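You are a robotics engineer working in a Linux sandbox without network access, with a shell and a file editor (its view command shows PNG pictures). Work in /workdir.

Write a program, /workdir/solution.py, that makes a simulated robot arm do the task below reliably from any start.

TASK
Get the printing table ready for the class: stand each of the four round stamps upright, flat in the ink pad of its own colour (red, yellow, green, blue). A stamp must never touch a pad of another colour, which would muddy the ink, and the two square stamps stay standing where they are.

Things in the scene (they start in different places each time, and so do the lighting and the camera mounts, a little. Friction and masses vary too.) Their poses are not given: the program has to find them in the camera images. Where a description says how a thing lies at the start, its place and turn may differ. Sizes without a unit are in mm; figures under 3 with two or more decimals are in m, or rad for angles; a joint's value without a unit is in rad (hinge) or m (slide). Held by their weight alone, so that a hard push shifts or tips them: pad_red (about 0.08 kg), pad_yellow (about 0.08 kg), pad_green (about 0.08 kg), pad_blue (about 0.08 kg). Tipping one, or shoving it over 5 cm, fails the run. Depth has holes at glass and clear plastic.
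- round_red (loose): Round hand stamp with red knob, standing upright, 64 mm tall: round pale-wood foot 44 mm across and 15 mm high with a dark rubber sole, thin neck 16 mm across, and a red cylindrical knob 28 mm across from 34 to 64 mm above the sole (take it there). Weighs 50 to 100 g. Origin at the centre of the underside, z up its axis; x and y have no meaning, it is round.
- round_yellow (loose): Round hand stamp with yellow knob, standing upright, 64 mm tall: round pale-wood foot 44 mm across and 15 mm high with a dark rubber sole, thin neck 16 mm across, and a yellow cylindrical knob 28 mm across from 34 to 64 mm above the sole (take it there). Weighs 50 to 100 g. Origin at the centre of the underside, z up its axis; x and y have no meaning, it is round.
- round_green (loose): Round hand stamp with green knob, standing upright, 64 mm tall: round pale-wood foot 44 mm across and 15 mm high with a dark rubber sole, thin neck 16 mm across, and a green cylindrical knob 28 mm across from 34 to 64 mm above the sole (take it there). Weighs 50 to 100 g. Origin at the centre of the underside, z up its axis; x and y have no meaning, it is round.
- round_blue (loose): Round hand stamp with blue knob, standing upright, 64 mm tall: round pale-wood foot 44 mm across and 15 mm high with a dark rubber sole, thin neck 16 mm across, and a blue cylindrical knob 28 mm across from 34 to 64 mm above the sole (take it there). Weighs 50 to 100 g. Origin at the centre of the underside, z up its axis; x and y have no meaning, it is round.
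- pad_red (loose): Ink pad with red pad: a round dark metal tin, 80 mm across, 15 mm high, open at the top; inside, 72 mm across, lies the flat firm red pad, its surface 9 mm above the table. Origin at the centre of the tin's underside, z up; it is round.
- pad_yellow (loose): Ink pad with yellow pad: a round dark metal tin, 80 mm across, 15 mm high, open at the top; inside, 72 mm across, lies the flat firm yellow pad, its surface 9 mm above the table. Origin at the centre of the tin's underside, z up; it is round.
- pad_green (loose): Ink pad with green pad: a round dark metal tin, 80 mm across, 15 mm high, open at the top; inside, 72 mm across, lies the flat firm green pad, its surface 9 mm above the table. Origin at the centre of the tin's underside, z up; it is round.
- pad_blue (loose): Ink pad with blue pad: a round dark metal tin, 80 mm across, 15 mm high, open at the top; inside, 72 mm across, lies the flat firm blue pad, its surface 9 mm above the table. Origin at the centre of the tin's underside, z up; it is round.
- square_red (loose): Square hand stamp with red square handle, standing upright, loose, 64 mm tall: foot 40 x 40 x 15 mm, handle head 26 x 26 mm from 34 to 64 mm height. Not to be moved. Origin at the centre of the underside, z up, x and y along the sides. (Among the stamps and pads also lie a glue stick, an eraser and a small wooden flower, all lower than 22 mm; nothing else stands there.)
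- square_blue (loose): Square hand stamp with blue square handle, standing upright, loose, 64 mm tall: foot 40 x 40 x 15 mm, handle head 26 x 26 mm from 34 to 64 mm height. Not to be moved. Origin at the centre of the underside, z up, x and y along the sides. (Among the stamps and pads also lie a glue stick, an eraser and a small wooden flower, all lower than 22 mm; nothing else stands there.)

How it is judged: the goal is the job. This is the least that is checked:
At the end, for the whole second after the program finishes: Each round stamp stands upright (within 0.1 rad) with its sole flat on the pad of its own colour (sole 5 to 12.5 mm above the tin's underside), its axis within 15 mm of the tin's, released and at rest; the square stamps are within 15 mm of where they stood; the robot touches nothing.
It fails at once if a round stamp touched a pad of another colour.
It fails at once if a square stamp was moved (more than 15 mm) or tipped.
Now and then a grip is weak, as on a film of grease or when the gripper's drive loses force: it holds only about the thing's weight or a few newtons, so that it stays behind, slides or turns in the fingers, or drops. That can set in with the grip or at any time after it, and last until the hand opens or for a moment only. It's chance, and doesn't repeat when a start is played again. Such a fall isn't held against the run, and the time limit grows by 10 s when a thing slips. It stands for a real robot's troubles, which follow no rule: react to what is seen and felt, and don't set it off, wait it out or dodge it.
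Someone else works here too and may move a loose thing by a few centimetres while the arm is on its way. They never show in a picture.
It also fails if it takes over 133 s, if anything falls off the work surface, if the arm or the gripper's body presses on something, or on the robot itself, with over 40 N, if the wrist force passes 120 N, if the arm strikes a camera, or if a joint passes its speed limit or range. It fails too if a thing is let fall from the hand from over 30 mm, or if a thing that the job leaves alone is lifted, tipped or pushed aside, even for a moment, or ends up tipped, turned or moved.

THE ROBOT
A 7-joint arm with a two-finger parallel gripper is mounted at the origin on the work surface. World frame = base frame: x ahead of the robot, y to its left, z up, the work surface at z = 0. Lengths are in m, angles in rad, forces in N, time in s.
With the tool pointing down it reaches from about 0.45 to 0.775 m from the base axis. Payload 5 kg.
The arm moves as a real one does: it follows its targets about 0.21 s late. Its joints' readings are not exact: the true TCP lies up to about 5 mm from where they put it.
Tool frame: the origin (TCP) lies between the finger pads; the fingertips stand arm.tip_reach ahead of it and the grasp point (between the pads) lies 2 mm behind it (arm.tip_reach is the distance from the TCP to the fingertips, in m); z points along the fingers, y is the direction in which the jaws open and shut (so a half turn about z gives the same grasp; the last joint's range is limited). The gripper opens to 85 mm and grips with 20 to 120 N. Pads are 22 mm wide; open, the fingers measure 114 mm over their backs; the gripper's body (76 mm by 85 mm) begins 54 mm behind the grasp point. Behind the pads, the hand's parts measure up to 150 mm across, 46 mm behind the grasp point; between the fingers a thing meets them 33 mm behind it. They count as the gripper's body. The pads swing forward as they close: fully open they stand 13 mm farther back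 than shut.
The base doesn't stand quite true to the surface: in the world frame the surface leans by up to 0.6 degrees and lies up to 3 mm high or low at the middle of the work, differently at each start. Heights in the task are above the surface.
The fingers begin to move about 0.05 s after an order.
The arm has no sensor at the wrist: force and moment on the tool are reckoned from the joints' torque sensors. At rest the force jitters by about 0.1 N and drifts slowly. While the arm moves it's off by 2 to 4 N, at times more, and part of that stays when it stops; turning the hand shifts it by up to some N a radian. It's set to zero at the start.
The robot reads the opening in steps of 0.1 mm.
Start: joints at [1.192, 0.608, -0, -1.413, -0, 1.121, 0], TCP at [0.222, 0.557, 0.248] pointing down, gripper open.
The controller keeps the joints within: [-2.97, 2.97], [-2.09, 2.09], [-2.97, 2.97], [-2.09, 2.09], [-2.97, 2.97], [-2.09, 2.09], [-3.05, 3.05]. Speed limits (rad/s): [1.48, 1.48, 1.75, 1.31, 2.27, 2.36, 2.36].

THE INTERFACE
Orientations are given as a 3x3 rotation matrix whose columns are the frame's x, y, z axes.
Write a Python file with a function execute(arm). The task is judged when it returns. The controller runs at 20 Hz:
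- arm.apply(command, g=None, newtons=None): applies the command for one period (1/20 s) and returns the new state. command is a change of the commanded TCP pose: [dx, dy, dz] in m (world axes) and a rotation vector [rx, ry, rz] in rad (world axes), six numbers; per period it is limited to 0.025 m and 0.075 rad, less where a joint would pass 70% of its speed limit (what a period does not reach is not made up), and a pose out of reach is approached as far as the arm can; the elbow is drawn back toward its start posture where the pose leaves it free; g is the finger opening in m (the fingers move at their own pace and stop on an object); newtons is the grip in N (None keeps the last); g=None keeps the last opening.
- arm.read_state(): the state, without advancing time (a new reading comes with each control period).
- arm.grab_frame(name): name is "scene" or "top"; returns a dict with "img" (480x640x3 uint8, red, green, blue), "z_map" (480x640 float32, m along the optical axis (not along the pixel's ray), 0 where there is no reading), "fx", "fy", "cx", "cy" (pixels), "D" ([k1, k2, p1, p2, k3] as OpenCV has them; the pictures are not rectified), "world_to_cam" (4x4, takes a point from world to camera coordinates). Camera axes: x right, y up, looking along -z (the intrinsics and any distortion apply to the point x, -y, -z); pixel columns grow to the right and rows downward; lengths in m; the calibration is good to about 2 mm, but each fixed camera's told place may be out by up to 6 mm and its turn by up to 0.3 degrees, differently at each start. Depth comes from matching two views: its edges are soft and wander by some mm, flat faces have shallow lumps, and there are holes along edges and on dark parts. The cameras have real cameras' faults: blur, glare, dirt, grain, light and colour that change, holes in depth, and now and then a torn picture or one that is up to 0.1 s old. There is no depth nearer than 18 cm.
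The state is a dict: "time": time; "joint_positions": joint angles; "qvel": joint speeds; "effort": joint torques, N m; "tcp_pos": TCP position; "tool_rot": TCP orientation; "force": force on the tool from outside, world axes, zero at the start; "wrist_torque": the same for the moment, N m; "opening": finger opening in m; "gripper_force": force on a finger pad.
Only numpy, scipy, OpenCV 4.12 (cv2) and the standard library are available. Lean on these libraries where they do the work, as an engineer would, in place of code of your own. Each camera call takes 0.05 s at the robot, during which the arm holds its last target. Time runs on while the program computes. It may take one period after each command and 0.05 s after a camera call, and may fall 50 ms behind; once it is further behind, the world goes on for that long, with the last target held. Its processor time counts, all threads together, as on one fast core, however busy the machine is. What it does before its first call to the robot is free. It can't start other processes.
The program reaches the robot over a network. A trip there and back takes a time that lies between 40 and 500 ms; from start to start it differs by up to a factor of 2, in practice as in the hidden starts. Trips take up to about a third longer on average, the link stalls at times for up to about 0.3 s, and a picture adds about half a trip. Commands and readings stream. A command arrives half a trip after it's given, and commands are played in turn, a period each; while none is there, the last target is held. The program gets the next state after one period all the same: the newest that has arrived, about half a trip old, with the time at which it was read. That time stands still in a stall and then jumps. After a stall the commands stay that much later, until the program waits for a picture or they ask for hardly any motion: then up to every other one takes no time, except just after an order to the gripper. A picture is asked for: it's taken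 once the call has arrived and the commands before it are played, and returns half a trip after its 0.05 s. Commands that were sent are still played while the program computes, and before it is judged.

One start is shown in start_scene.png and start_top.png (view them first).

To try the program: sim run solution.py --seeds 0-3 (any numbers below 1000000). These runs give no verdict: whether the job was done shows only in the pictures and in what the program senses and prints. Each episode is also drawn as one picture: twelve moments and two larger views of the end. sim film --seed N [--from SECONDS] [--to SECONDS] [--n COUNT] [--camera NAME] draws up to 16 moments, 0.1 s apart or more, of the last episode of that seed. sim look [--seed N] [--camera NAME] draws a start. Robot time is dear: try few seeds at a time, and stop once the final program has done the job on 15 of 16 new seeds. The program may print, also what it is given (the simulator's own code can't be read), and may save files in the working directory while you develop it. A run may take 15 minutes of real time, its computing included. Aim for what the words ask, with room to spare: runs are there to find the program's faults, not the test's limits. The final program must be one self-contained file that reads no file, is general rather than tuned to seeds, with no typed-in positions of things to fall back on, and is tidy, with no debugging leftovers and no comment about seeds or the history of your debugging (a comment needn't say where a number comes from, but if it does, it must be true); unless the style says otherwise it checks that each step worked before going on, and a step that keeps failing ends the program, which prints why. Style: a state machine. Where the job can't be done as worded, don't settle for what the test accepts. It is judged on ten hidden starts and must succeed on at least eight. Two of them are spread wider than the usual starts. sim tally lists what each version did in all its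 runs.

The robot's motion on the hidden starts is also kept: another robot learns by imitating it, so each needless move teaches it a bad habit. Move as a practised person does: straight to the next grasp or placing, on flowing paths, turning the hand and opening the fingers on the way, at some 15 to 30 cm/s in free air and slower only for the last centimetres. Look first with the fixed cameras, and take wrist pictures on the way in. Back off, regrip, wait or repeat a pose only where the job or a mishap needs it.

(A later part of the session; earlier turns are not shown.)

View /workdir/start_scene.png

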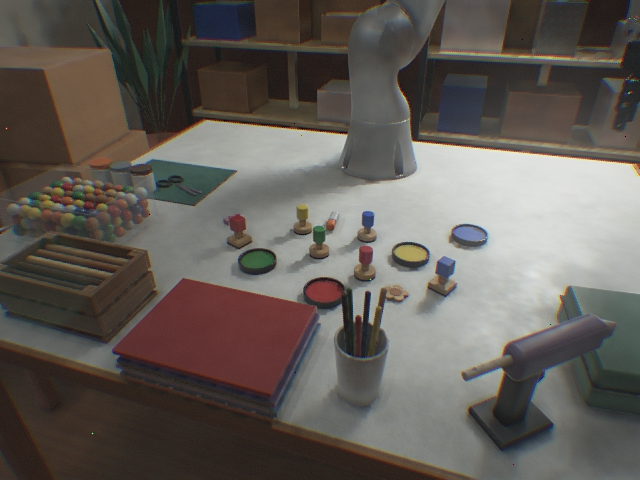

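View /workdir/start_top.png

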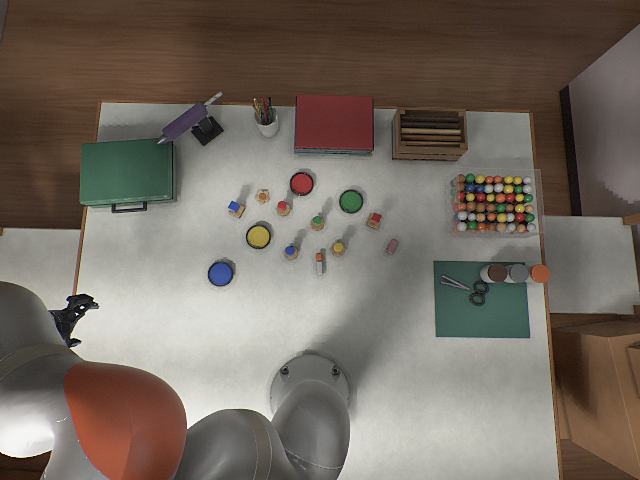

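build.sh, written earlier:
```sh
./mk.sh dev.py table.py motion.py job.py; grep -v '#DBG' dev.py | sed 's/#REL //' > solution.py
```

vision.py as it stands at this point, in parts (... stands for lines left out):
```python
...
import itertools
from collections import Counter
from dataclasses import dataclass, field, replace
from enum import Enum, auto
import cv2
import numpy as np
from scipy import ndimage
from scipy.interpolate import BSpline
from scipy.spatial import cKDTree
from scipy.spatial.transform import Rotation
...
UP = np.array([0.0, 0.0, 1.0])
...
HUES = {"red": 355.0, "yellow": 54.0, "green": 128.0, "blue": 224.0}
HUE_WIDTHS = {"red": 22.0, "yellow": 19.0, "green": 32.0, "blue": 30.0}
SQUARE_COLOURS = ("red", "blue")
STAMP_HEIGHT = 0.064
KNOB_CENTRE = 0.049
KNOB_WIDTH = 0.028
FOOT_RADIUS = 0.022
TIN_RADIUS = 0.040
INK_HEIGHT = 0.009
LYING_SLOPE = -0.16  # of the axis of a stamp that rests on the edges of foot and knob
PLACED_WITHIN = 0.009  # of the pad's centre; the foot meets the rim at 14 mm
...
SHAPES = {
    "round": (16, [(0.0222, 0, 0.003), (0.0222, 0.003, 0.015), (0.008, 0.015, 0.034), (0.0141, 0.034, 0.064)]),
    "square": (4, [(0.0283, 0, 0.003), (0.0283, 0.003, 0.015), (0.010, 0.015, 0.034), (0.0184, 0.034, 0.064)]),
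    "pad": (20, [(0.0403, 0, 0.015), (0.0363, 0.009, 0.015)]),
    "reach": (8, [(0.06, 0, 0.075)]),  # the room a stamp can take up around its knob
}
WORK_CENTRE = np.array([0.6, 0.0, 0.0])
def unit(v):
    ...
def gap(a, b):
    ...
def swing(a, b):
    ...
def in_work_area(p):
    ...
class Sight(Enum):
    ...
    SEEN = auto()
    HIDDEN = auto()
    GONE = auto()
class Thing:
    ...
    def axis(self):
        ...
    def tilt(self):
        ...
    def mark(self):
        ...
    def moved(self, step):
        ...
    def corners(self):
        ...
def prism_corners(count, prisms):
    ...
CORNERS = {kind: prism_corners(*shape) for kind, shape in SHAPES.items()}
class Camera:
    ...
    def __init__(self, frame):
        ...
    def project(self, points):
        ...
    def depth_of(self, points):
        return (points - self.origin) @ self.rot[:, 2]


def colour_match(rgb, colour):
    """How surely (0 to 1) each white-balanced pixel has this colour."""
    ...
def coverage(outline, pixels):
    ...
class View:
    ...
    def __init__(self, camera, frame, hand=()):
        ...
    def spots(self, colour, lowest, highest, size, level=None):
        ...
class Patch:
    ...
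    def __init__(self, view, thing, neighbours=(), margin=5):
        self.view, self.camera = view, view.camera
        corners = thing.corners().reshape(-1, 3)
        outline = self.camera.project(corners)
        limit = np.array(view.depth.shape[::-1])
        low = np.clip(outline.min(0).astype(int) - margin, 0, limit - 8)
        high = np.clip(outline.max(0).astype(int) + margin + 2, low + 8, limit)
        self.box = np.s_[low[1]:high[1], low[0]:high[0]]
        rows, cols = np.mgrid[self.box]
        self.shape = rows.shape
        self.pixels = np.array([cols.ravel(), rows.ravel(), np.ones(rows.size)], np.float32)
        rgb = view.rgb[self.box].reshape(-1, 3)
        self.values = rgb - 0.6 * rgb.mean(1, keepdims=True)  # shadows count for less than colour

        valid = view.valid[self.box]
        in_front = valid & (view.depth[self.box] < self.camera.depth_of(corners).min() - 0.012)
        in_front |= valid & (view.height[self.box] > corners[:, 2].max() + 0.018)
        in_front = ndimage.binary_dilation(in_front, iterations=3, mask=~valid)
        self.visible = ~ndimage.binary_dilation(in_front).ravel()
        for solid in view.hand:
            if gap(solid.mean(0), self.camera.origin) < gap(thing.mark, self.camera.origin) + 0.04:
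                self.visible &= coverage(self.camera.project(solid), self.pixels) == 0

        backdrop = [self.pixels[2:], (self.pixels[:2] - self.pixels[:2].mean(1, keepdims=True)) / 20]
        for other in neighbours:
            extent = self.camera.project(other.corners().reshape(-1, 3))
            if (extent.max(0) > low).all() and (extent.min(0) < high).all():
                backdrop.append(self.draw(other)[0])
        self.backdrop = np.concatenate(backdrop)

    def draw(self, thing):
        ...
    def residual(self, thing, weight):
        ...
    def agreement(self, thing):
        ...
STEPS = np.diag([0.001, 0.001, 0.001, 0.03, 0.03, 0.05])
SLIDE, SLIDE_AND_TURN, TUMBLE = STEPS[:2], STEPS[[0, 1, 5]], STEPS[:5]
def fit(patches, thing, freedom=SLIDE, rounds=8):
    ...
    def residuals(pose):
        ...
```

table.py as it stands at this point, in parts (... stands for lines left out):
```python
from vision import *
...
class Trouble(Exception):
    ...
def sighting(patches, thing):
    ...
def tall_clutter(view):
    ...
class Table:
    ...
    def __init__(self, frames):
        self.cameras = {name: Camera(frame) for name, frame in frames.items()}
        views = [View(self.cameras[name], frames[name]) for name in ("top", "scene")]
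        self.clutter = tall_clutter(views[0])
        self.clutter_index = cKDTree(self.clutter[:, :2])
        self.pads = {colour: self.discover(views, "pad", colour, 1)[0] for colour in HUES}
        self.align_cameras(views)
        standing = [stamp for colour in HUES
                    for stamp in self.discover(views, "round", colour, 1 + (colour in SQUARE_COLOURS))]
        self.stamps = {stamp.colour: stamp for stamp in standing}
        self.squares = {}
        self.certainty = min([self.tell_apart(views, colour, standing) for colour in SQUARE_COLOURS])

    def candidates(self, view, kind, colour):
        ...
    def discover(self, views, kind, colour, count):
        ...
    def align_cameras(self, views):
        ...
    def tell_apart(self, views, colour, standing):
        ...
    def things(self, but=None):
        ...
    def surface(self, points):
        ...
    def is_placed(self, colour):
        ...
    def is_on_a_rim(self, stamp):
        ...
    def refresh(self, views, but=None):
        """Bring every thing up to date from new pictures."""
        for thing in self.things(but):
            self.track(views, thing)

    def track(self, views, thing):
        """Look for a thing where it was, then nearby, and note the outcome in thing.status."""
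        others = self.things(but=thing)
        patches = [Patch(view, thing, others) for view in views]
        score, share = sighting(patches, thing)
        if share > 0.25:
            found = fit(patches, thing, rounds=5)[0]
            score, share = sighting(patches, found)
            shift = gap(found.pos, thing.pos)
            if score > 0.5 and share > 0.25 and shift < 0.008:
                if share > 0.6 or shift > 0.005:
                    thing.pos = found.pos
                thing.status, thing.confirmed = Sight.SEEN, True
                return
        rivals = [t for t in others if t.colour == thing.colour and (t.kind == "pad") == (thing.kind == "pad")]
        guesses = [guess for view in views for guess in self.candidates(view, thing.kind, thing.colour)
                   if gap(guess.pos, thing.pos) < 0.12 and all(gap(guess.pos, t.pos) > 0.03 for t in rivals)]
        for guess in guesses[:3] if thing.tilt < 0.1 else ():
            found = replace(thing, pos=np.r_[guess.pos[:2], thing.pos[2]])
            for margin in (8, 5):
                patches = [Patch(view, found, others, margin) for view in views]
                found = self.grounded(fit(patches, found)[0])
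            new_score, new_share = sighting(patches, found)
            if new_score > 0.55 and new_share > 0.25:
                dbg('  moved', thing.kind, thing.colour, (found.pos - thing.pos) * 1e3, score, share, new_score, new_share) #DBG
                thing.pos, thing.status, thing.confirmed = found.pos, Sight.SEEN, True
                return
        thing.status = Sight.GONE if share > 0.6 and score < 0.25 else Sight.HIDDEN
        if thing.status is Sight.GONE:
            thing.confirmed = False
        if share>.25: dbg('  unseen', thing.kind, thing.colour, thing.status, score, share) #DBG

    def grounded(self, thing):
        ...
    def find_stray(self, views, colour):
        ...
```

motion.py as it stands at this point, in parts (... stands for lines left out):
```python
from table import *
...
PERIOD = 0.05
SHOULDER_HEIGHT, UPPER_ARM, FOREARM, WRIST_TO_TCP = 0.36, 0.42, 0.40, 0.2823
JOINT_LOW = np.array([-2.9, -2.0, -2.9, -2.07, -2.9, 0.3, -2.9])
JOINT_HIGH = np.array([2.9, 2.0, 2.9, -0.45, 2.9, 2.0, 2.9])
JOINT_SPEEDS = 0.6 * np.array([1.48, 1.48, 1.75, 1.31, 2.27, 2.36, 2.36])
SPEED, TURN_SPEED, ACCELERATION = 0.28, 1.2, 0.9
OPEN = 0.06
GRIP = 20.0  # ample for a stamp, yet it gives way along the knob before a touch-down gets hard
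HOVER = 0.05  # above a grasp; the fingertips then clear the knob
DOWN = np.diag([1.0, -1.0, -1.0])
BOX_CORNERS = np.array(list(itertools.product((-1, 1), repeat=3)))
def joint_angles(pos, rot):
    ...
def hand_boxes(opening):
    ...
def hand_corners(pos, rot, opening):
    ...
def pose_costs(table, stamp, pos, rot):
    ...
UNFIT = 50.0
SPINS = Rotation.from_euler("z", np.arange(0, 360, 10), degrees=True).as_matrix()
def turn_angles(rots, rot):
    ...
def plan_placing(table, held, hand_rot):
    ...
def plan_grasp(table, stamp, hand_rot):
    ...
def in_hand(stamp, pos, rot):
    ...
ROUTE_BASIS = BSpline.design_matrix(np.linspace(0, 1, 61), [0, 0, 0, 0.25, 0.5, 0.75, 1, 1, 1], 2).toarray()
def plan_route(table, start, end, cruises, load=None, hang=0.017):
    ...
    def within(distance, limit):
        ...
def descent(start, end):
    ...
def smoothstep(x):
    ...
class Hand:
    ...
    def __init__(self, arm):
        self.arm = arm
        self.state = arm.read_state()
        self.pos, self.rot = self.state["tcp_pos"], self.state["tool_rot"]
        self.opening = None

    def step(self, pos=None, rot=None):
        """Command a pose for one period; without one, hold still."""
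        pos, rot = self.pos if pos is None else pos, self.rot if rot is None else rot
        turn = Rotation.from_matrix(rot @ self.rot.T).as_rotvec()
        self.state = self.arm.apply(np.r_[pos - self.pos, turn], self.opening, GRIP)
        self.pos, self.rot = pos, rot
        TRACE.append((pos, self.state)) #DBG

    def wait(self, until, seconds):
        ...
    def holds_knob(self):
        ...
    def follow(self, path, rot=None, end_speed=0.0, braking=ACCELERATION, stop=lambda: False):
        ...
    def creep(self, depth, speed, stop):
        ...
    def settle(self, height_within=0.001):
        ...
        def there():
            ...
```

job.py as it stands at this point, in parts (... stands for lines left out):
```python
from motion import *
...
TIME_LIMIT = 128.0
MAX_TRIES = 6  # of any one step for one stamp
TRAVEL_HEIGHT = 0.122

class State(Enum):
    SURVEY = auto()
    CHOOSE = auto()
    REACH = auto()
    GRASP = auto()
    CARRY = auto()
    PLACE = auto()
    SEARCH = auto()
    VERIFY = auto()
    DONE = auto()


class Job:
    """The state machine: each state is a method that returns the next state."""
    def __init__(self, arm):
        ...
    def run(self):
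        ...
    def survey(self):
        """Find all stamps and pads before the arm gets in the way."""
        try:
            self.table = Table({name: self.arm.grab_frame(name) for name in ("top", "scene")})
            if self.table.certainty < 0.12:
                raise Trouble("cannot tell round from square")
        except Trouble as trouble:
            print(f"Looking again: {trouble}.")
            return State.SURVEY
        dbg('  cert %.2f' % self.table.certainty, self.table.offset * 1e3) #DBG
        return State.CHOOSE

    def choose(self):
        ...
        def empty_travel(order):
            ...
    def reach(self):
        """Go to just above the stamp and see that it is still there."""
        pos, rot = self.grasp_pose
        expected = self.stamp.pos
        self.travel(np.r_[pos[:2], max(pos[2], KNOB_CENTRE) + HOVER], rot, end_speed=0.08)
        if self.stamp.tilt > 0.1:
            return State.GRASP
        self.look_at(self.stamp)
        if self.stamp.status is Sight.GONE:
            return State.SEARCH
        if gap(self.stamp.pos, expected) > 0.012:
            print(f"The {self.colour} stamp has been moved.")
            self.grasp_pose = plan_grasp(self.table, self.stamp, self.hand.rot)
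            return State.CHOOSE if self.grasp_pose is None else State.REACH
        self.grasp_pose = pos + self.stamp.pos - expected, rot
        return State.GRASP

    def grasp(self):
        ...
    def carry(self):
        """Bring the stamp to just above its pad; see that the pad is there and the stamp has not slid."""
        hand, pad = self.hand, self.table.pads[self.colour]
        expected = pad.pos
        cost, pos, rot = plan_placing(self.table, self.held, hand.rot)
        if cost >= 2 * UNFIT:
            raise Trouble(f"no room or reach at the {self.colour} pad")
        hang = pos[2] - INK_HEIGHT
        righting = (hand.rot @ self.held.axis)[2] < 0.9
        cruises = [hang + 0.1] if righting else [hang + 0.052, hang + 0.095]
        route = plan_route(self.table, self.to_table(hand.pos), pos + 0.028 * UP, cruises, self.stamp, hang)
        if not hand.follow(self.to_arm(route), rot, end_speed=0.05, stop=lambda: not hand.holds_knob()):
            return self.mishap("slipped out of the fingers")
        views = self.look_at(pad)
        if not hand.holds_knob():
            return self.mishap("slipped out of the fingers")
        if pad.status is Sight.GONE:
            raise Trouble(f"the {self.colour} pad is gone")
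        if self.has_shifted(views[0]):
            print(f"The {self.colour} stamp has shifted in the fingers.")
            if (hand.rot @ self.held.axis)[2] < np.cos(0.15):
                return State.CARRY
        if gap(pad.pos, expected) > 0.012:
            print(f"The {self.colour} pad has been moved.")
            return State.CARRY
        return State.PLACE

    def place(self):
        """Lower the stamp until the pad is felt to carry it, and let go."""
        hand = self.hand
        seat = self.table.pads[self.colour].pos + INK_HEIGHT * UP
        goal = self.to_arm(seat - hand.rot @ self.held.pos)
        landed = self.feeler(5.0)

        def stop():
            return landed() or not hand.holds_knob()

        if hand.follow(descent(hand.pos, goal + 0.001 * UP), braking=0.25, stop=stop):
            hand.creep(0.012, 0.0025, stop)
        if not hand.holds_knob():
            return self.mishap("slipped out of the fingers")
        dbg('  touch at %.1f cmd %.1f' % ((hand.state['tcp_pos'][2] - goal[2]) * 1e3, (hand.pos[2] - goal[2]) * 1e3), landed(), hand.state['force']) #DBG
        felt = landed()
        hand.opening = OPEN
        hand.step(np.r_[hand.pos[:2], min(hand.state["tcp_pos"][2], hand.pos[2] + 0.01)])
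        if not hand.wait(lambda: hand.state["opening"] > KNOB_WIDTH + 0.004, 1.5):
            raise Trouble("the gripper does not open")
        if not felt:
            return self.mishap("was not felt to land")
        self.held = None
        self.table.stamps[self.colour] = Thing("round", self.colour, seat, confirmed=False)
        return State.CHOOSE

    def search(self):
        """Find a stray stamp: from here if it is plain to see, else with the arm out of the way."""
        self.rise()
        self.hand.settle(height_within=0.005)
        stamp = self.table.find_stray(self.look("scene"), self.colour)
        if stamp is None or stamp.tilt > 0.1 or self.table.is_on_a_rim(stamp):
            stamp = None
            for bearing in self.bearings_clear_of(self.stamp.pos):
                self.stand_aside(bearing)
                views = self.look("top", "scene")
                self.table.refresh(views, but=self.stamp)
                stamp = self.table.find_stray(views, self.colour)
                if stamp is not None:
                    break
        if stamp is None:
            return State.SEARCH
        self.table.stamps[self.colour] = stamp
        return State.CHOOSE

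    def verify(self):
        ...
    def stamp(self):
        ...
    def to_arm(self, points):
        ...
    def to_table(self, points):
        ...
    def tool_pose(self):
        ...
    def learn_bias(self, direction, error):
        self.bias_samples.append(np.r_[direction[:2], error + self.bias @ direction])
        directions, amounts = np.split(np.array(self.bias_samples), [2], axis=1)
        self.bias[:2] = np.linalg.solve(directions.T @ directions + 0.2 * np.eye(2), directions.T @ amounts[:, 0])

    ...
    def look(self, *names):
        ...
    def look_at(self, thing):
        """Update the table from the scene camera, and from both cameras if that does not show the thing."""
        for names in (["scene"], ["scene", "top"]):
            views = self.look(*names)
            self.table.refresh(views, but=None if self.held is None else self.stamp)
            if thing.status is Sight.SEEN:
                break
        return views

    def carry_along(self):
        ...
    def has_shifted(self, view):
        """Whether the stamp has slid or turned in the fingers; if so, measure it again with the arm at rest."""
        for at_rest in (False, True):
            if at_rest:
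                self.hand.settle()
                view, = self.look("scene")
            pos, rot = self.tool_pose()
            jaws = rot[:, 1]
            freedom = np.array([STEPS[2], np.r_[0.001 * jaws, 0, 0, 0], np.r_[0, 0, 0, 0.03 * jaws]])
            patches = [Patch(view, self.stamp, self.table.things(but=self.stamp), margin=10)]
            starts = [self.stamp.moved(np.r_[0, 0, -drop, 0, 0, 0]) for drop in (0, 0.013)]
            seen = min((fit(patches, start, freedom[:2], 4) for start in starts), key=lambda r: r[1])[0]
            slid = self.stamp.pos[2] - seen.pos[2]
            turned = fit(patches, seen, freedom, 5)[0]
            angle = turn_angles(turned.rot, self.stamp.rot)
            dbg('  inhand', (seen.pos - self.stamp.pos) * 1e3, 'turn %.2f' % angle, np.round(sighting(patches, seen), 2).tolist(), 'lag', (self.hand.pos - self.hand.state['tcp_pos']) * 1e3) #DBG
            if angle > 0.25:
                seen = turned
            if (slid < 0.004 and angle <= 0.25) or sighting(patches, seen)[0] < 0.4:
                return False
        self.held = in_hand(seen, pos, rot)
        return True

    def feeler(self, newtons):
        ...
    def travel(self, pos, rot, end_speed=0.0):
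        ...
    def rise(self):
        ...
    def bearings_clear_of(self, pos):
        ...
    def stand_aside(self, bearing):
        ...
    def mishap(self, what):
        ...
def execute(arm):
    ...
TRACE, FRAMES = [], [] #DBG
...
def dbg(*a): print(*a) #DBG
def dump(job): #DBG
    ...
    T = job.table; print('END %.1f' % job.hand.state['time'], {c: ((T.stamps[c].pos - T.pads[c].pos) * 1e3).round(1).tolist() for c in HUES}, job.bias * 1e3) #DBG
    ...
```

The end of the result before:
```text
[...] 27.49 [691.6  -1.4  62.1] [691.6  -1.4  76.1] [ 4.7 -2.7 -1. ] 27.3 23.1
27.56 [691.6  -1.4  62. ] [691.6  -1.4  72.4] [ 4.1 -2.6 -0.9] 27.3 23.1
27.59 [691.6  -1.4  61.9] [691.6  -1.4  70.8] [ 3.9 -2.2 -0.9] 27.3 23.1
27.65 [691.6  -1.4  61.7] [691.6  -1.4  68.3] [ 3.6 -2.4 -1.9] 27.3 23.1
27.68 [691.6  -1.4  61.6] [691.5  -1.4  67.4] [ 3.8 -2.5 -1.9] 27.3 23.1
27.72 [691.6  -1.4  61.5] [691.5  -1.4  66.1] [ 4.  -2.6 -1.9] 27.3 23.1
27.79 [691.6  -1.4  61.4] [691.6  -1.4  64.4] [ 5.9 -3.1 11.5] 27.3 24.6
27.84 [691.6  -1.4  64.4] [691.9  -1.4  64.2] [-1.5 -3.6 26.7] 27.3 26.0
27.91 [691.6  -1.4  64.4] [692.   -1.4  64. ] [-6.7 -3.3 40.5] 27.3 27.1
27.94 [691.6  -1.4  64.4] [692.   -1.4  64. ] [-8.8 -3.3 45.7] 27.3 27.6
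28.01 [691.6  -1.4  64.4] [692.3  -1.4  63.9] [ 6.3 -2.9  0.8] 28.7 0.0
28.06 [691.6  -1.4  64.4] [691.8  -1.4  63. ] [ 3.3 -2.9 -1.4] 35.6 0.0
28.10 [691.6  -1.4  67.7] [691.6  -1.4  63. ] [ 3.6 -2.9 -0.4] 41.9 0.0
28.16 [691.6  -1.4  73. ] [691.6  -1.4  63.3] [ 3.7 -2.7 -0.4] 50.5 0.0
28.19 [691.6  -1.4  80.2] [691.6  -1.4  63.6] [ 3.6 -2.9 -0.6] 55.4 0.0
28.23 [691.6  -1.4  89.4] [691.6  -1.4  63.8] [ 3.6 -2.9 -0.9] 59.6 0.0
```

```bash
cd /workdir; cat > ov.py <<'E'
import os; os.environ['OPENBLAS_NUM_THREADS']='1'
from dev import *
import pickle,sys
rows=[]
for fn in sys.argv[1:]:
    s,r=fn.split(':'); fr=dict(pickle.load(open(f'data/s{s}.pkl','rb'))['f'][:2]); T=Table(fr); cam=T.cameras['scene']
    V=[View(T.cameras[n],fr[n]) for n in fr]
    for t in T.things(): print(t.kind,t.pos*1e3,(fit([Patch(V[0],t,T.things(t))],t)[0].pos-fit([Patch(V[1],t,T.things(t))],t)[0].pos)*1e3)
    row=[]
    for n,f,st in pickle.load(open(f'data/r_{r}.pkl','rb'))[1]:
        if st['tcp_pos'][2]>.07: continue
        p=st['tcp_pos']-T.surface(st['tcp_pos'])*UP; H=hand_corners(p,st['tool_rot'],st['opening'])
        v=View(cam,f,H[:4]); th=min(T.stamps.values(),key=lambda t:gap(t.pos,p)); P=Patch(v,th,T.things(th),margin=7); g=fit([P],th)[0]
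        print(p*1e3,(g.pos-p)*1e3)
        c=cam.project(p).astype(int)-[28,30]; im=cv2.resize(f['img'][c[1]:c[1]+66,c[0]:c[0]+56,::-1],None,fx=8,fy=8,interpolation=cv2.INTER_CUBIC)
        for S,col in [(h,(0,255,255)) for h in H[:3]]+[(k.reshape(-1,3),(255,255,255)) for k in g.corners()]:
            cv2.polylines(im,[cv2.convexHull(((cam.project(S)-c+.5)*8).astype(np.int32))],True,col)
        row.append(im)
    rows.append(np.hstack(row[:4]))
cv2.imwrite('v0.png',np.vstack(rows))
E
python3 ov.py 0:283e94 1:1448f6
```

View /workdir/v0.png

```text
pad [688.4  -3.7   0. ] [-0.4  0.1  0. ]
pad [594.5  64.9   0. ] [ 0.2 -0.2  0. ]
pad [462.1 188.2   0. ] [-0.   0.7  0. ]
pad [570.3 -51.2   0. ] [ 0.  -0.1  0. ]
square [ 674.1 -137.5    0. ] [-0.5 -0.5  0. ]
square [ 419.6 -339.7    0. ] [-0.7  0.5  0. ]
round [676.6 224.2   0. ] [-1.6  0.5  0. ]
round [ 465.9 -263.7    0. ] [-1.4  0.6  0. ]
round [433.2   9.8   0. ] [0.  0.6 0. ]
round [502.9  97.1   0. ] [0.6 1.  0. ]
[433.9  10.1  50.2] [ -3.6  -2.3 -50.2]
[501.   98.2  50.2] [ -0.4  -3.1 -50.2]
[ 469.9 -260.4   50.2] [ -8.7  -1.  -50.2]
[681.2 225.   50.3] [ -4.3  -5.  -50.3]
pad [ 426.8 -187.6    0. ] [0.5 0.2 0. ]
pad [ 633.2 -259.9    0. ] [ 0.5 -0.5  0. ]
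pad [636.9 -19.    0. ] [-0.2 -0.2  0. ]
pad [404.6 253.7   0. ] [-1.2  2.1  0. ]
square [599.8 121.2   0. ] [0.8 0.8 0. ]
square [452.1  55.4   0. ] [1.3 1.6 0. ]
round [ 521.2 -255.5    0. ] [3.5 0.4 0. ]
round [ 420.5 -299.     0. ] [2.1 0.5 0. ]
round [539.2 308.9   0. ] [2.8 2.3 0. ]
round [529.8  30.6   0. ] [1.7 0.8 0. ]
[537.8 307.4  50.2] [ -0.5  -0.5 -50.2]
[ 519.  -255.7   50.2] [ -2.5   6.  -50.2]
[ 421.5 -300.6   50.2] [ -5.6   6.7 -50.2]
[535.   27.5  50.3] [ -5.6   2.  -50.3]
```

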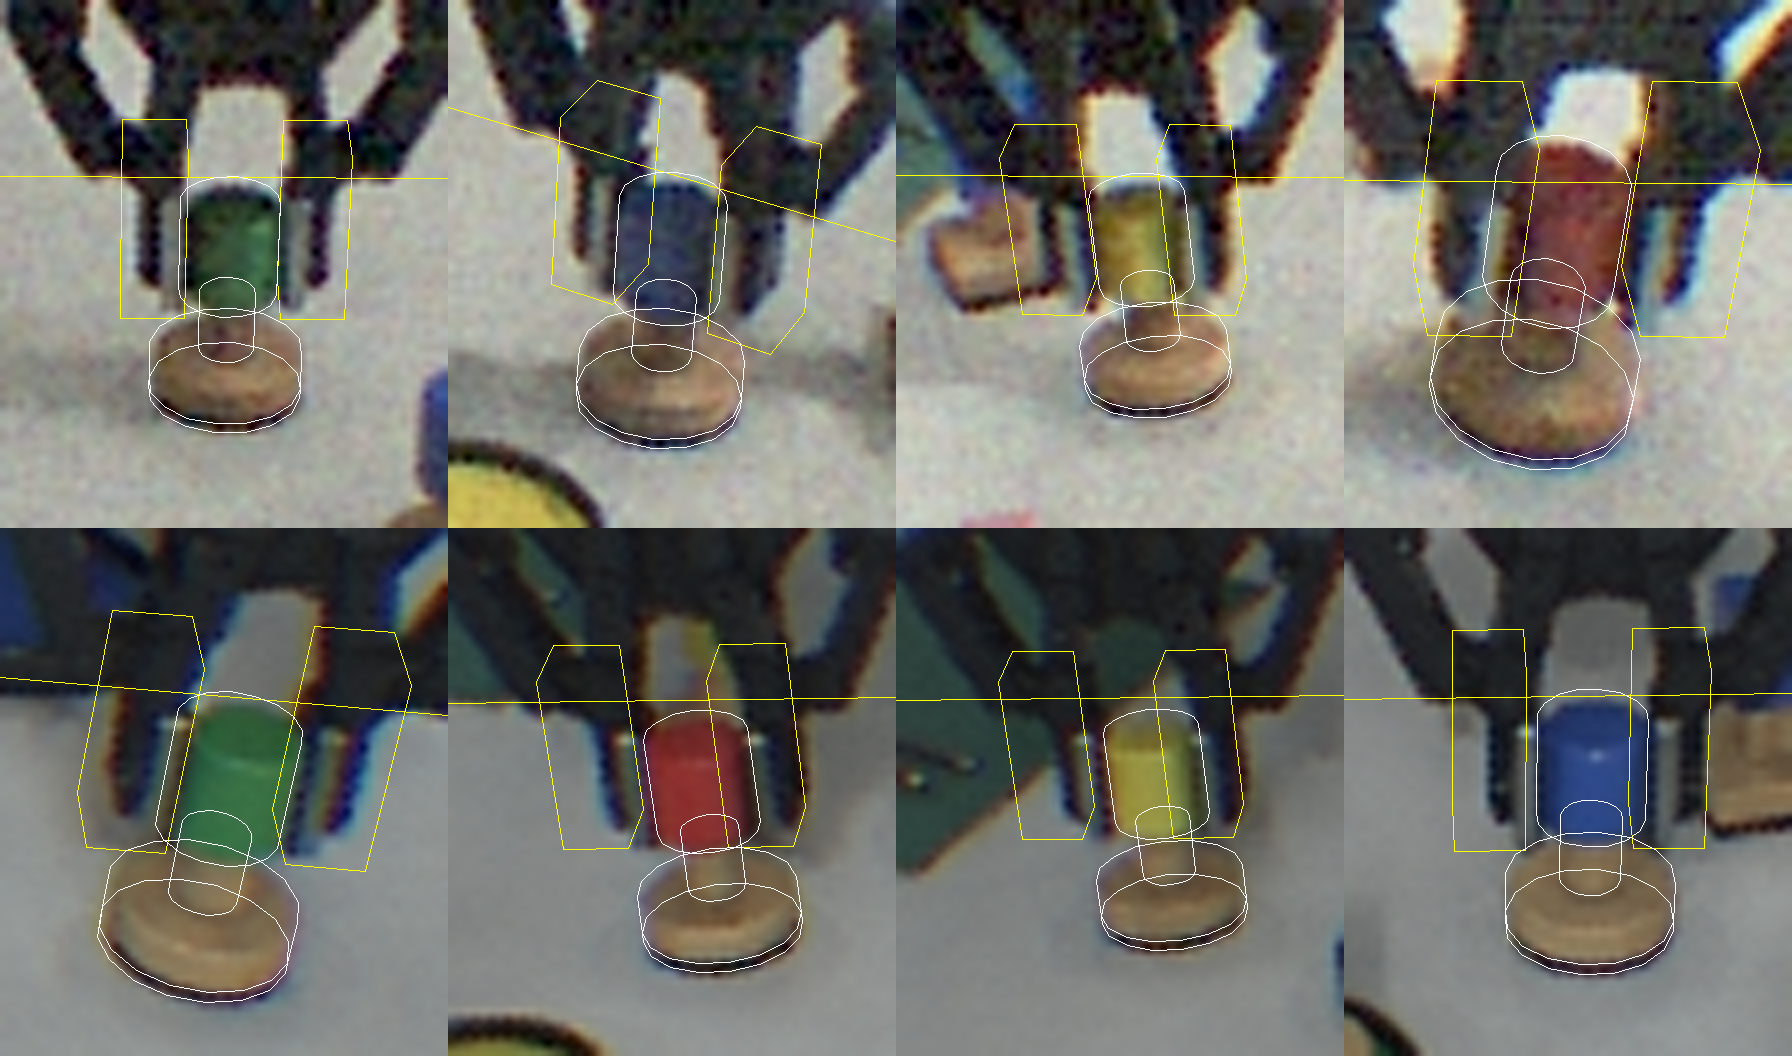

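```bash
cd /workdir; cat > ed.py <<'E'
def ed(fn,*pairs):
    t=open(fn).read()
    for a,b in pairs:
        assert t.count(a)==1,(fn,a,t.count(a)); t=t.replace(a,b)
    open(fn,'w').write(t)
E
python3 - <<'E'
from ed import ed
ed('vision.py',
('''        for solid in view.hand:
            if gap(solid.mean(0), self.camera.origin) < gap(thing.mark, self.camera.origin) + 0.04:
                self.visible &= coverage(self.camera.project(solid), self.pixels) == 0

''','''        screens = [solid for solid in view.hand
                   if self.camera.range_of(solid).min() < self.camera.range_of(thing.mark) + 0.02]

'''),
('''                backdrop.append(self.draw(other)[0])
        self.backdrop = np.concatenate(backdrop)
''','''                if thing.kind == "pad" and other.kind != "pad":
                    screens += [prism.reshape(-1, 3) for prism in other.corners()]
                else:
                    backdrop.append(self.draw(other)[0])
        self.backdrop = np.concatenate(backdrop)
        for solid in screens:
            self.visible &= coverage(self.camera.project(solid), self.pixels) == 0
'''),
('''        return (points - self.origin) @ self.rot[:, 2]
''','''        return (points - self.origin) @ self.rot[:, 2]

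    def range_of(self, points):
        return np.linalg.norm(points - self.origin, axis=-1)
'''))
ed('table.py',
('''        for thing in self.things(but):
            self.track(views, thing)
''','''        self.backlog.clear()
        for thing in self.things(but):
            self.track(views, thing)

    def catch_up(self):
        """Do one piece of the picture work that was put off until the arm moves again."""
        if self.backlog:
            self.track(*self.backlog.pop(0))
'''),
("        self.squares = {}\n","        self.squares = {}\n        self.backlog = []\n"),
("        for guess in guesses[:3] if thing.tilt < 0.1 else ():","        for guess in guesses[:3] if thing.pos[2] < 0.001 else ():"),
("            if score > 0.5 and share > 0.25 and shift < 0.008:","            if score > 0.5 and share > 0.25 and shift < 0.009:"),
)
ed('motion.py',
("        self.opening = None\n","        self.opening = None\n        self.meanwhile = lambda: None  # work for the spare time of each period\n"),
("        self.pos, self.rot = pos, rot\n","        self.pos, self.rot = pos, rot\n        self.meanwhile()\n"))
ed('job.py',
("0.2 * np.eye(2)","0.7 * np.eye(2)"),
("        return State.CHOOSE\n\n    def choose","        self.hand.meanwhile = self.table.catch_up\n        return State.CHOOSE\n\n    def choose"),
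('''        """Update the table from the scene camera, and from both cameras if that does not show the thing."""''','''        """Find a thing again with the scene camera, or else with both. The others are updated on the move."""'''),
('''            self.table.refresh(views, but=None if self.held is None else self.stamp)
            if thing.status is Sight.SEEN:
                break
''','''            self.table.track(views, thing)
            if thing.status is Sight.SEEN:
                break
        self.table.backlog = [(views, other) for other in self.table.things(but=thing) if other is not self.stamp]
'''),
('''            raise Trouble(f"the {self.colour} pad is gone")
''','''            return State.FIND_PAD
'''),
("    PLACE = auto()\n","    FIND_PAD = auto()\n    PLACE = auto()\n"),
('''    def place(self):''','''    def find_pad(self):
        """Swing the loaded hand aside so that both cameras can look for a pad that is no longer there."""
        hand, pad = self.hand, self.table.pads[self.colour]
        print(f"The {self.colour} pad is not where it was.")
        aside = Rotation.from_euler("z", -0.55 if pad.pos[1] > 0.1 else 0.55).apply(0.55 * unit(pad.pos))
        hang = -(hand.rot @ self.held.pos)[2]
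        route = plan_route(self.table, self.to_table(hand.pos), aside + (hang + 0.1) * UP, [hang + 0.1], self.stamp, hang)
        if not hand.follow(self.to_arm(route), stop=lambda: not hand.holds_knob()):
            return self.mishap("slipped out of the fingers")
        hand.settle(height_within=0.005)
        self.table.refresh(self.look("top", "scene"), but=self.stamp)
        return State.CARRY if pad.status is Sight.SEEN else State.FIND_PAD

    def place(self):'''),
('''        landed = self.feeler(5.0)

        def stop():
            return landed() or not hand.holds_knob()

        if hand.follow(descent(hand.pos, goal + 0.001 * UP), braking=0.25, stop=stop):
            hand.creep(0.012, 0.0025, stop)
''','''        struck = self.feeler(5.0)
        calm = []  # forces read at a crawl, where even the push of a weak grip stands out

        def stop():
            if hand.state["tcp_pos"][2] < goal[2] + 0.004:
                calm.append(hand.state["force"][2])
            return struck() or (bool(calm) and calm[-1] > min(calm) + 2.2) or not hand.holds_knob()

        if hand.follow(descent(hand.pos, goal + 0.001 * UP), braking=0.25, stop=stop):
            hand.creep(0.006, 0.003, stop)
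'''),
("landed(), hand.state['force'])","stop(), np.array(calm))"),
("        felt = landed()\n",""),
('''        if not felt:
            return self.mishap("was not felt to land")
''',''),
('''        stamp = self.table.find_stray(self.look("scene"), self.colour)
        if stamp is None or stamp.tilt > 0.1 or self.table.is_on_a_rim(stamp):
''','''        views, pad = self.look("scene"), self.table.pads[self.colour]
        stamp = self.table.find_stray(views, self.colour)
        if stamp is None or stamp.tilt > 0.1 or self.table.is_on_a_rim(stamp) or not pad.confirmed:
'''),
("if angle > 0.25:","if angle > 0.35:"),("angle <= 0.25","angle <= 0.35"),
)
E
bash build.sh
cat > t3.py <<'E'
import os; os.environ['OPENBLAS_NUM_THREADS']='1'
import dev; from dev import *
import pickle,sys,time
dev.dbg=lambda *a:None
rng=np.random.default_rng(0)
for fn in sys.argv[1:]:
    s,r=fn.split(':'); fr=dict(pickle.load(open(f'data/s{s}.pkl','rb'))['f'][:2]); T=Table(fr); cam=T.cameras['scene']
    for n,f,st in pickle.load(open(f'data/r_{r}.pkl','rb'))[1]:
        if not .07<st['tcp_pos'][2]<.113 or n!='scene': continue
        p=st['tcp_pos']-T.surface(st['tcp_pos'])*UP; v=View(cam,f,hand_corners(p,st['tool_rot'],st['opening'])[:4])
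        held=st['opening']<.04
        th=min((T.pads if held else T.stamps).values(),key=lambda t:gap(t.pos,p))
        if held: T.stamps[th.colour].pos=p-.05*UP
        t=time.time(); T.track([v],th); t=time.time()-t; p0=th.pos.copy(); res=[]
        for k in range(12):
            a=k*np.pi/6; th.pos=p0+rng.uniform(.012,.06)*np.array([np.cos(a),np.sin(a),0]); T.track([v],th)
            res.append('%.0f'%(gap(th.pos,p0)*1e3) if th.status is Sight.SEEN else th.status.name[0])
        th.pos=p0
        t1=time.time()
        if not held: plan_grasp(T,th,st['tool_rot'])
        t2=time.time(); plan_route(T,p,np.array([.5,.3,.1]),[.1,.14],T.stamps[th.colour]); t3=time.time()
        if held: T.stamps[th.colour].pos=p0+.009*UP
        print(s,th.kind,th.colour,'%.0f %.0f %.0f ms'%(t*1e3,(t2-t1)*1e3,(t3-t2)*1e3),*res)
E
python3 t3.py 0:283e94 1:1448f6; sim run dev.py --seeds 2-7 > o.txt; cat o.txt
```

```text
0 pad green 5 0 6 ms 0 0 0 0 0 0 0 0 0 0 0 0
0 round blue 8 4 6 ms 0 0 0 0 0 0 0 0 6 0 0 0
0 pad blue 6 0 7 ms 0 0 0 0 0 0 0 0 0 0 0 0
0 round yellow 8 4 7 ms 3 3 3 3 3 3 3 3 3 3 3 3
0 pad yellow 6 0 6 ms 0 0 0 0 0 0 0 0 0 0 0 0
0 pad yellow 5 0 6 ms 0 0 0 0 0 0 0 0 0 0 0 0
0 round red 5 7 6 ms 0 0 0 0 0 0 0 0 0 0 0 0
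0 pad red 4 0 6 ms 0 0 0 0 0 0 0 0 0 0 0 0
1 round green 9 5 6 ms 11 0 0 0 0 0 0 0 0 0 0 0
1 pad green 7 0 6 ms 0 0 0 0 0 0 0 0 0 0 0 0
1 round red 9 4 7 ms 0 0 0 0 0 0 0 18 16 0 0 0
1 pad red 6 0 7 ms 0 0 0 0 0 0 0 0 0 0 0 0
1 round yellow 8 6 7 ms 0 0 6 0 0 0 0 0 0 0 0 0
1 pad yellow 7 0 7 ms 0 0 0 0 0 0 0 0 0 0 0 0
1 round blue 5 3 6 ms 0 0 0 0 0 0 0 0 0 0 0 0
1 pad blue 6 0 6 ms 0 0 0 0 0 0 0 0 0 0 0 0
seed 2: ran (28.29 s, 1.12 s of it while the program computed)
  peaks (forces smoothed over 0.04 s; joint_speed as a share of its limit): {'wrist_N': 39.22, 'joint_speed': 0.53}; upsets: ['round_red was moved 19 mm at 3.0 s']
  printed:
    0.00 SURVEY None
      cert 0.56 [ 5.9 -3.8  0. ]
    0.00 CHOOSE None
    0.00 REACH yellow
    2.98 GRASP yellow
      grip 27.5 mm 20.4 N err -3.8 yaw 10 [0.9, 0.83] [-3.1 -4.  14.9]
    4.42 CARRY yellow
      inhand [-0.9  5.   4.5] turn 0.15 [0.61, 0.8] lag [ 0.1 -7.2 -5.9]
    5.83 PLACE yellow
      moved round red [13.8 -5.6  0. ] 0.9402954116142259 1.0 0.9302712316893702 1.0
      touch at 0.1 cmd -1.1 True [-1.3 -1.2 -1.5 -1.4 -1.  -0.9 -1.1 -0.9  8.4  8.4]
    7.30 CHOOSE yellow
    7.30 REACH blue
    8.91 GRASP blue
      grip 27.5 mm 20.1 N err 1.5 yaw 10 [0.94, 0.83] [-2.9 -1.9  5.8]
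    10.51 CARRY blue
      inhand [-0.8  4.4  8.9] turn 0.06 [0.85, 0.6] lag [ 6.1 -0.  -5.8]
    12.01 PLACE blue
      touch at 0.6 cmd -0.8 True [-0.6 -0.4 -0.5 -0.5 -0.3 -0.8  7.4  7.4]
    13.36 CHOOSE blue
    13.36 REACH red
    14.83 GRASP red
      grip 27.4 mm 21.3 N err 0.2 yaw 10 [0.98, 1.0] [-3.5 -1.1  8.3]
      moved pad blue [1.8 0.5 0. ] 0.8656154328409722 0.24652087475149106 0.8951300982710173 0.2730844793713163
    16.31 CARRY red
      inhand [-0.6  3.5 -2.8] turn 0.12 [0.89, 0.58] lag [-9.8 -4.7 -4.6]
    18.73 PLACE red
      moved pad yellow [ 0.5 -1.   0. ] 0.930554052794767 0.24916943521594684 0.9290138731633125 0.26158940397350994
      touch at 0.4 cmd -0.9 True [-1.  -1.3 -1.2 -1.  -1.2  5.   5. ]
    20.13 CHOOSE red
    20.13 REACH green
    21.43 GRASP green
      grip 27.4 mm 20.7 N err 3.7 yaw 10 [0.83, 0.75] [-4.  -1.5 15.1]
      moved pad yellow [ 1.3 -1.7  0. ] 0.8943767704657286 0.23178807947019867 0.8722182812680749 0.25901639344262295
    22.91 CARRY green
      inhand [-2.2  6.3  1.6] turn 0.03 [0.51, 0.63] lag [ 6.9 -7.5 -6.4]
    24.52 PLACE green
      touch at 1.0 cmd -0.6 True [-3.  -2.5 -2.3 -2.  -1.7 11.2 11.2]
    25.93 CHOOSE green
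    25.93 VERIFY green
    All four round stamps stand in their pads.
    END 26.8 {'red': [2.3, 6.9, 9.0], 'yellow': [1.1, 5.1, 9.0], 'green': [-0.5, 3.5, 9.0], 'blue': [-0.3, 2.6, 9.0]} [-0.1  0.8  0. ]
    data/r_45643a.pkl
seed 3: stopped at 24.77 s: the program stopped with an error, or used up its computing time (24.77 s, 1.09 s of it while the program computed)
  peaks (forces smoothed over 0.04 s; joint_speed as a share of its limit): {'wrist_N': 31.83, 'joint_speed': 0.58}; upsets: ['round_red was moved 25 mm at 2.4 s']
  printed:
    Traceback (most recent call last):
      File "/workdir/dev.py", line 1107, in execute
        job.run() #DBG
        ~~~~~~~^^
      File "/workdir/dev.py", line 810, in run
        state = getattr(self, state.name.lower())()
      File "/workdir/dev.py", line 967, in search
        stamp = self.table.find_stray(views, self.colour)
      File "/workdir/dev.py", line 513, in find_stray
        taken = np.array([self.squares[colour].pos, *spots])
                          ~~~~~~~~~~~~^^^^^^^^
    KeyError: 'yellow'
    0.00 SURVEY None
      cert 0.28 [ 0.8 -3.6  0. ]
    0.00 CHOOSE None
    0.00 REACH green
    2.99 GRASP green
      moved round red [-13.2  21.8   0. ] 0.0 1.0 0.9062948104677323 1.0
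      grip 27.4 mm 20.9 N err -5.0 yaw 20 [0.97, 0.69] [-3.3 -2.2 12.1]
    4.29 CARRY green
      inhand [-1.6  4.3  6.9] turn 0.13 [0.77, 0.71] lag [ 8.5 -4.6 -5.5]
    6.37 PLACE green
      touch at 0.2 cmd -0.8 True [-1.8 -1.7 -1.7 -1.5 -1.8 -1.8 -1.8  0.5  0.5]
    7.72 CHOOSE green
    7.72 REACH blue
    8.97 GRASP blue
      grip 27.4 mm 20.6 N err -0.6 yaw 20 [0.95, 0.96] [-1.4 -1.7  7.2]
    10.36 CARRY blue
      inhand [ 1.  -2.6 -0.7] turn 0.12 [0.98, 0.84] lag [-12.9   1.2  -7. ]
    11.95 PLACE blue
      touch at -1.1 cmd -2.1 True [-3.1 -2.9 -2.4 -2.2 -2.5 -2.7 -2.9 -2.8 -2.8 -2.9 -2.8 -2.8 -2.9 -3.1 -3.1 -3.   4.1  4.1]
    13.76 CHOOSE blue
    13.76 REACH red
    15.49 GRASP red
      grip 27.4 mm 20.8 N err -1.8 yaw 20 [0.99, 0.8] [-2.4 -2.7  7.2]
    16.80 CARRY red
      inhand [-1.7  4.5  1.8] turn 0.19 [0.77, 0.83] lag [ -6.3 -12.5  -6.9]
    18.59 PLACE red
      touch at -1.6 cmd -2.6 True [-1.2 -1.2 -1.3 -1.6 -1.5 -1.5 -1.4 -1.3 -1.3 -1.4 -1.2 -1.2 -1.  -0.9 -1.1 -1.2 -1.2 -0.9  0.3  6.4  6.4]
    20.51 CHOOSE red
    20.51 REACH yellow
    21.86 GRASP yellow
      grip 27.4 mm 21.4 N err 1.8 yaw 20 [0.81, 0.86] [-0.4 -0.6  8.3]
    23.18 CARRY yellow
    The yellow stamp slipped out of the fingers.
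    23.93 SEARCH yellow
    END 24.7 {'red': [0.4, 1.9, 9.0], 'yellow': [130.6, 2.6, 39.5], 'green': [2.5, 1.2, 9.0], 'blue': [-1.0, 1.3, 9.0]} [-1.1  3.1  0. ]
    data/r_4d8c3a.pkl
seed 4: ran (29.14 s, 1.25 s of it while the program computed)
  peaks (forces smoothed over 0.04 s; joint_speed as a share of its limit): {'wrist_N': 25.06, 'joint_speed': 0.58}
  printed:
    0.00 SURVEY None
      cert 0.57 [-7.2 -2.5  0. ]
    0.00 CHOOSE None
    0.00 REACH red
    3.39 GRASP red
      grip 27.5 mm 20.5 N err -4.6 yaw 10 [0.98, 0.73] [0.8 2.8 3.8]
    5.12 CARRY red
      inhand [-1.2  7.   4.1] turn 0.01 [0.71, 0.57] lag [ -0.2 -12.6  -6. ]
    7.08 PLACE red
      touch at -0.2 cmd -1.2 True [-2.2 -2.1 -1.7 -1.7 -1.8 -1.8 -1.9 -1.9 -1.8 -1.7  2.2  2.2]
    8.59 CHOOSE red
    8.59 REACH green
    10.16 GRASP green
      grip 27.5 mm 20.7 N err -1.1 yaw 10 [0.92, 0.99] [-2.5  4.5 13. ]
    11.48 CARRY green
      inhand [-1.1  6.4  0.4] turn 0.04 [0.87, 0.65] lag [-4.7 -9.4 -6.2]
    13.05 PLACE green
      touch at -0.6 cmd -1.5 True [-1.1 -0.8 -0.8 -0.9 -0.9 -0.4 -0.2 -0.3 -0.5 -0.6 -0.7 -0.6  2.6  2.6]
    14.65 CHOOSE green
    14.65 REACH blue
    15.97 GRASP blue
      moved pad red [ 0.3 -0.1  0. ] 0.9732270385551283 0.24458874458874458 0.9692587962151707 0.25481798715203424
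      grip 27.5 mm 20.7 N err -0.0 yaw 10 [0.97, 0.93] [-2.5  3.5 10.9]
    17.33 CARRY blue
      inhand [-0.1  0.7 -2.3] turn 0.06 [0.97, 0.74] lag [-12.5  -2.6  -5.8]
    19.16 PLACE blue
      touch at -1.2 cmd -2.1 True [ 0.3  0.1 -0.4 -0.7 -0.5 -0.6 -0.2 -0.4 -0.4 -0.3 -0.5 -0.3 -0.3 -0.1 -0.2 -0.4  4.2  4.2]
    20.96 CHOOSE blue
    20.96 REACH yellow
    22.52 GRASP yellow
      grip 27.5 mm 20.3 N err 3.5 yaw 30 [0.59, 0.83] [-1.8  3.3  8.4]
    23.93 CARRY yellow
      inhand [-0.7  1.1  3.9] turn 0.01 [0.67, 0.95] lag [ 4.1  9.5 -7.3]
    25.33 PLACE yellow
      touch at 0.2 cmd -0.9 True [-0.2 -0.6 -0.5 -0.9 -1.  -1.1 -1.1 -1.2  1.9  1.9]
    26.84 CHOOSE yellow
    26.84 VERIFY yellow
    All four round stamps stand in their pads.
    END 27.6 {'red': [-0.4, 3.1, 9.0], 'yellow': [-3.5, 4.1, 9.0], 'green': [1.2, 2.9, 9.0], 'blue': [1.2, 3.9, 9.0]} [0.8 2.6 0. ]
    data/r_233e90.pkl
seed 5: ran (27.27 s, 1.18 s of it while the program computed)
  peaks (forces smoothed over 0.04 s; joint_speed as a share of its limit): {'wrist_N': 23.39, 'joint_speed': 0.56}
  printed:
    0.00 SURVEY None
      cert 0.33 [-7.4  1.1  0. ]
    0.00 CHOOSE None
    0.00 REACH green
    3.41 GRASP green
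      grip 27.4 mm 21.0 N err -4.1 yaw 20 [0.99, 0.78] [-0.  -3.9 20.3]
    4.75 CARRY green
      inhand [-1.3  3.6  7.2] turn 0.04 [0.94, 0.77] lag [  2.1  -5.4 -16.2]
    6.75 PLACE green
      touch at 1.3 cmd -0.2 True [-1.6 -1.3 -1.4 -1.4 10.6 10.6]
    7.86 CHOOSE green
    7.86 REACH yellow
    9.16 GRASP yellow
      moved pad green [-0.1 -0.3  0. ] 0.9384055594547578 0.24897959183673468 0.9396364588734634 0.25357873210633947
      grip 27.4 mm 20.9 N err 0.0 yaw 20 [0.99, 0.99] [ 2.8 -1.   6.7]
      moved pad green [ 0.1 -0.   0. ] 0.9095709821368533 0.24948875255623723 0.9103062917516566 0.25153374233128833
    10.75 CARRY yellow
      inhand [  3.7 -10.    3.5] turn 0.05 [0.82, 0.41] lag [-7.7 12.4 -6.8]
    12.53 PLACE yellow
      moved pad green [0.3 0.1 0. ] 0.9338685989806236 0.24948875255623723 0.9374311150157616 0.2591093117408907
      touch at 0.0 cmd -0.9 True [-1.4 -1.5 -1.6 -1.7 -1.7 -1.8 -1.9 -2.  -1.3  6.6  6.6]
    13.88 CHOOSE yellow
    13.88 REACH blue
    15.42 GRASP blue
      grip 27.4 mm 21.2 N err -2.1 yaw 20 [1.0, 0.86] [ 1.9 -2.3  9.8]
    16.69 CARRY blue
      inhand [-1.6  4.5  0.8] turn 0.12 [0.95, 0.83] lag [ -3.2 -13.   -7.5]
    18.19 PLACE blue
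      touch at -0.6 cmd -1.5 True [ 0.  -0.1  0.1 -0.2  0.   0.3  0.3  0.2  0.1  0.2  0.5  0.3  5.5  5.5]
    19.75 CHOOSE blue
    19.75 REACH red
    21.07 GRASP red
      moved pad green [-0.2 -0.2  0. ] 0.9382516374906046 0.2474437627811861 0.9406556866938154 0.2530612244897959
      grip 27.4 mm 20.6 N err 4.4 yaw 50 [0.89, 0.71] [-0.8  0.9 12.2]
      moved pad green [0.3 0.  0. ] 0.875253499865854 0.24897959183673468 0.8807389320064763 0.25609756097560976
    22.36 CARRY red
      inhand [-4.3  3.6  2.9] turn 0.17 [0.57, 0.7] lag [  1.5 -12.3  -7.4]
    23.87 PLACE red
      moved pad green [ 0. -0.  0.] 0.9232415430774619 0.24897959183673468 0.9260367354378718 0.25609756097560976
      touch at 0.3 cmd -0.6 True [-1.6 -1.7 -1.3 -1.1 -1.3 -1.3 -1.5  3.8  3.8]
    25.12 CHOOSE red
    25.12 VERIFY red
    All four round stamps stand in their pads.
    END 25.8 {'red': [-1.2, 4.2, 9.0], 'yellow': [0.2, -2.4, 9.0], 'green': [1.2, 2.4, 9.0], 'blue': [-0.4, 2.2, 9.0]} [1.1 2.9 0. ]
    data/r_887d33.pkl
seed 6: ran (29.52 s, 1.27 s of it while the program computed)
  peaks (forces smoothed over 0.04 s; joint_speed as a share of its limit): {'wrist_N': 38.23, 'joint_speed': 0.51}
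  printed:
    0.00 SURVEY None
      cert 0.39 [-10.   -2.6   0. ]
    0.00 CHOOSE None
    0.00 REACH green
    3.52 GRASP green
      grip 27.5 mm 20.1 N err -4.7 yaw 10 [0.93, 0.73] [ 0.5 -5.4  7.3]
    4.81 CARRY green
      inhand [-0.1  0.2  4.8] turn 0.10 [0.55, 0.78] lag [  0.1  -5.2 -13.4]
    7.31 PLACE green
      touch at -1.1 cmd -2.0 True [-0.1 -0.3 -0.  -0.4 -0.3 -0.4 -0.4 -0.4 -0.3 -0.2 -0.1 -0.2 -0.1 -0.   0.   4.2  4.2]
    9.07 CHOOSE green
    9.07 REACH red
    10.48 GRASP red
      grip 27.5 mm 20.3 N err 0.4 yaw 20 [0.96, 1.0] [-0.1 -3.1 10.7]
    11.88 CARRY red
      inhand [-1.8  5.1  2.2] turn 0.16 [0.77, 0.71] lag [ -6.7 -10.4  -6.1]
    13.78 PLACE red
      touch at -0.9 cmd -2.4 True [-0.3 -0.4 -0.2 -0.2 -0.2 -0.2  0.4  0.7  0.5  0.7  0.6  0.5  0.5  0.6  0.7  0.7  0.7  0.8  4.6  4.6]
    15.82 CHOOSE red
    15.82 REACH yellow
    17.67 GRASP yellow
      grip 27.4 mm 21.5 N err -0.8 yaw 20 [0.92, 1.0] [-0.4 -3.1 11.7]
    18.98 CARRY yellow
      inhand [ 0.5 -1.3  3. ] turn 0.14 [0.29, 0.91] lag [-0.2  2.6 -2.2]
    20.38 PLACE yellow
      touch at 0.4 cmd -0.6 True [-1.7 -1.2 -1.1 -1.3 -0.7 -0.8 -0.5  7.7  7.7]
    21.62 CHOOSE yellow
    21.62 REACH blue
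    22.98 GRASP blue
      grip 27.4 mm 21.0 N err -0.7 yaw 20 [0.96, 0.9] [ 0.7 -3.6  7.4]
    24.27 CARRY blue
      inhand [ 1.5 -4.2 -1.9] turn 0.05 [0.96, 0.72] lag [-11.6   2.7  -6.5]
    25.76 PLACE blue
      touch at -0.2 cmd -1.2 True [-0.8 -0.3 -0.3 -0.3  0.  -0.1  0.2  0.2  0.2  0.2  2.2  2.2]
    27.25 CHOOSE blue
    27.25 VERIFY blue
    All four round stamps stand in their pads.
    END 28.0 {'red': [-0.6, 4.0, 9.0], 'yellow': [0.4, 0.7, 9.0], 'green': [0.5, 3.3, 9.0], 'blue': [1.6, 0.3, 9.0]} [-0.6  2.9  0. ]
    data/r_d64128.pkl
seed 7: ran (30.02 s, 1.31 s of it while the program computed)
  peaks (forces smoothed over 0.04 s; joint_speed as a share of its limit): {'wrist_N': 28.93, 'joint_speed': 0.59}
  printed:
    0.00 SURVEY None
      cert 0.50 [-0.4 -4.7  0. ]
    0.00 CHOOSE None
    0.00 REACH blue
    4.07 GRASP blue
      grip 27.4 mm 20.6 N err 1.7 yaw 30 [1.0, 0.91] [-2.4 -1.7 11.2]
    5.50 CARRY blue
      inhand [ 2.2 -3.8  8.8] turn 0.03 [0.94, 0.59] lag [ 6.3  8.5 -6.5]
    6.96 PLACE blue
      moved round yellow [-18.1  -5.7   0. ] 0.9999957143040815 0.23333333333333334 0.6471597162771952 0.5524475524475524
      touch at 0.8 cmd -0.5 True [0.6 0.1 0.5 0.2 0.5 6.5 6.5]
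    8.21 CHOOSE blue
    8.21 REACH red
    9.58 GRASP red
      moved round yellow [19.5  6.1  0. ] 0.9562160353948395 0.696551724137931 0.9999990000010001 1.0
      grip 27.4 mm 21.1 N err -2.0 yaw 20 [0.98, 0.93] [-1.4 -1.8  8.6]
    11.01 CARRY red
      inhand [-2.5  6.8  5.5] turn 0.17 [0.71, 0.6] lag [  3.9 -13.1  -6.8]
    12.97 PLACE red
      touch at 0.4 cmd -0.8 True [-0.4 -0.2  0.1  0.2  0.  -0.2 -0.2  7.9  7.9]
    14.32 CHOOSE red
    14.32 REACH green
    15.89 GRASP green
      grip 27.4 mm 20.9 N err 5.4 yaw 60 [0.7, 0.44] [-3.3  0.4 16.5]
    17.22 CARRY green
      inhand [ 1.8 -4.8  5. ] turn 0.03 [0.83, 0.72] lag [ -1.7   4.7 -13.3]
    19.69 PLACE green
      touch at 0.7 cmd -0.6 True [-0.7 -0.1  0.2  0.2  0.1  0.3  7.2  7.2]
    20.99 CHOOSE green
    20.99 REACH yellow
    22.81 GRASP yellow
      grip 27.4 mm 21.2 N err 0.4 yaw 20 [0.94, 1.0] [-3.2 -1.4 18.1]
    24.13 CARRY yellow
      inhand [ 1.2 -6.9  2.1] turn 0.00 [0.54, 0.61] lag [-6.9 10.6 -5.4]
    26.59 PLACE yellow
      touch at 1.5 cmd -0.2 True [-0.7 -1.  -1.   8.5  8.5]
    27.74 CHOOSE yellow
    27.74 VERIFY yellow
    All four round stamps stand in their pads.
    END 28.5 {'red': [0.6, 3.0, 9.0], 'yellow': [4.1, -2.6, 9.0], 'green': [0.4, 0.1, 9.0], 'blue': [2.0, 1.7, 9.0]} [ 3.1 -0.   0. ]
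    data/r_838f61.pkl
seed 2 drawn, picture: /workdir/pics/film_45_2.png
seed 3 drawn, picture: /workdir/pics/film_45_3.png
seed 4 drawn, picture: /workdir/pics/film_45_4.png
seed 5 drawn, picture: /workdir/pics/film_45_5.png
seed 6 drawn, picture: /workdir/pics/film_45_6.png
seed 7 drawn, picture: /workdir/pics/film_45_7.png
6 run
```

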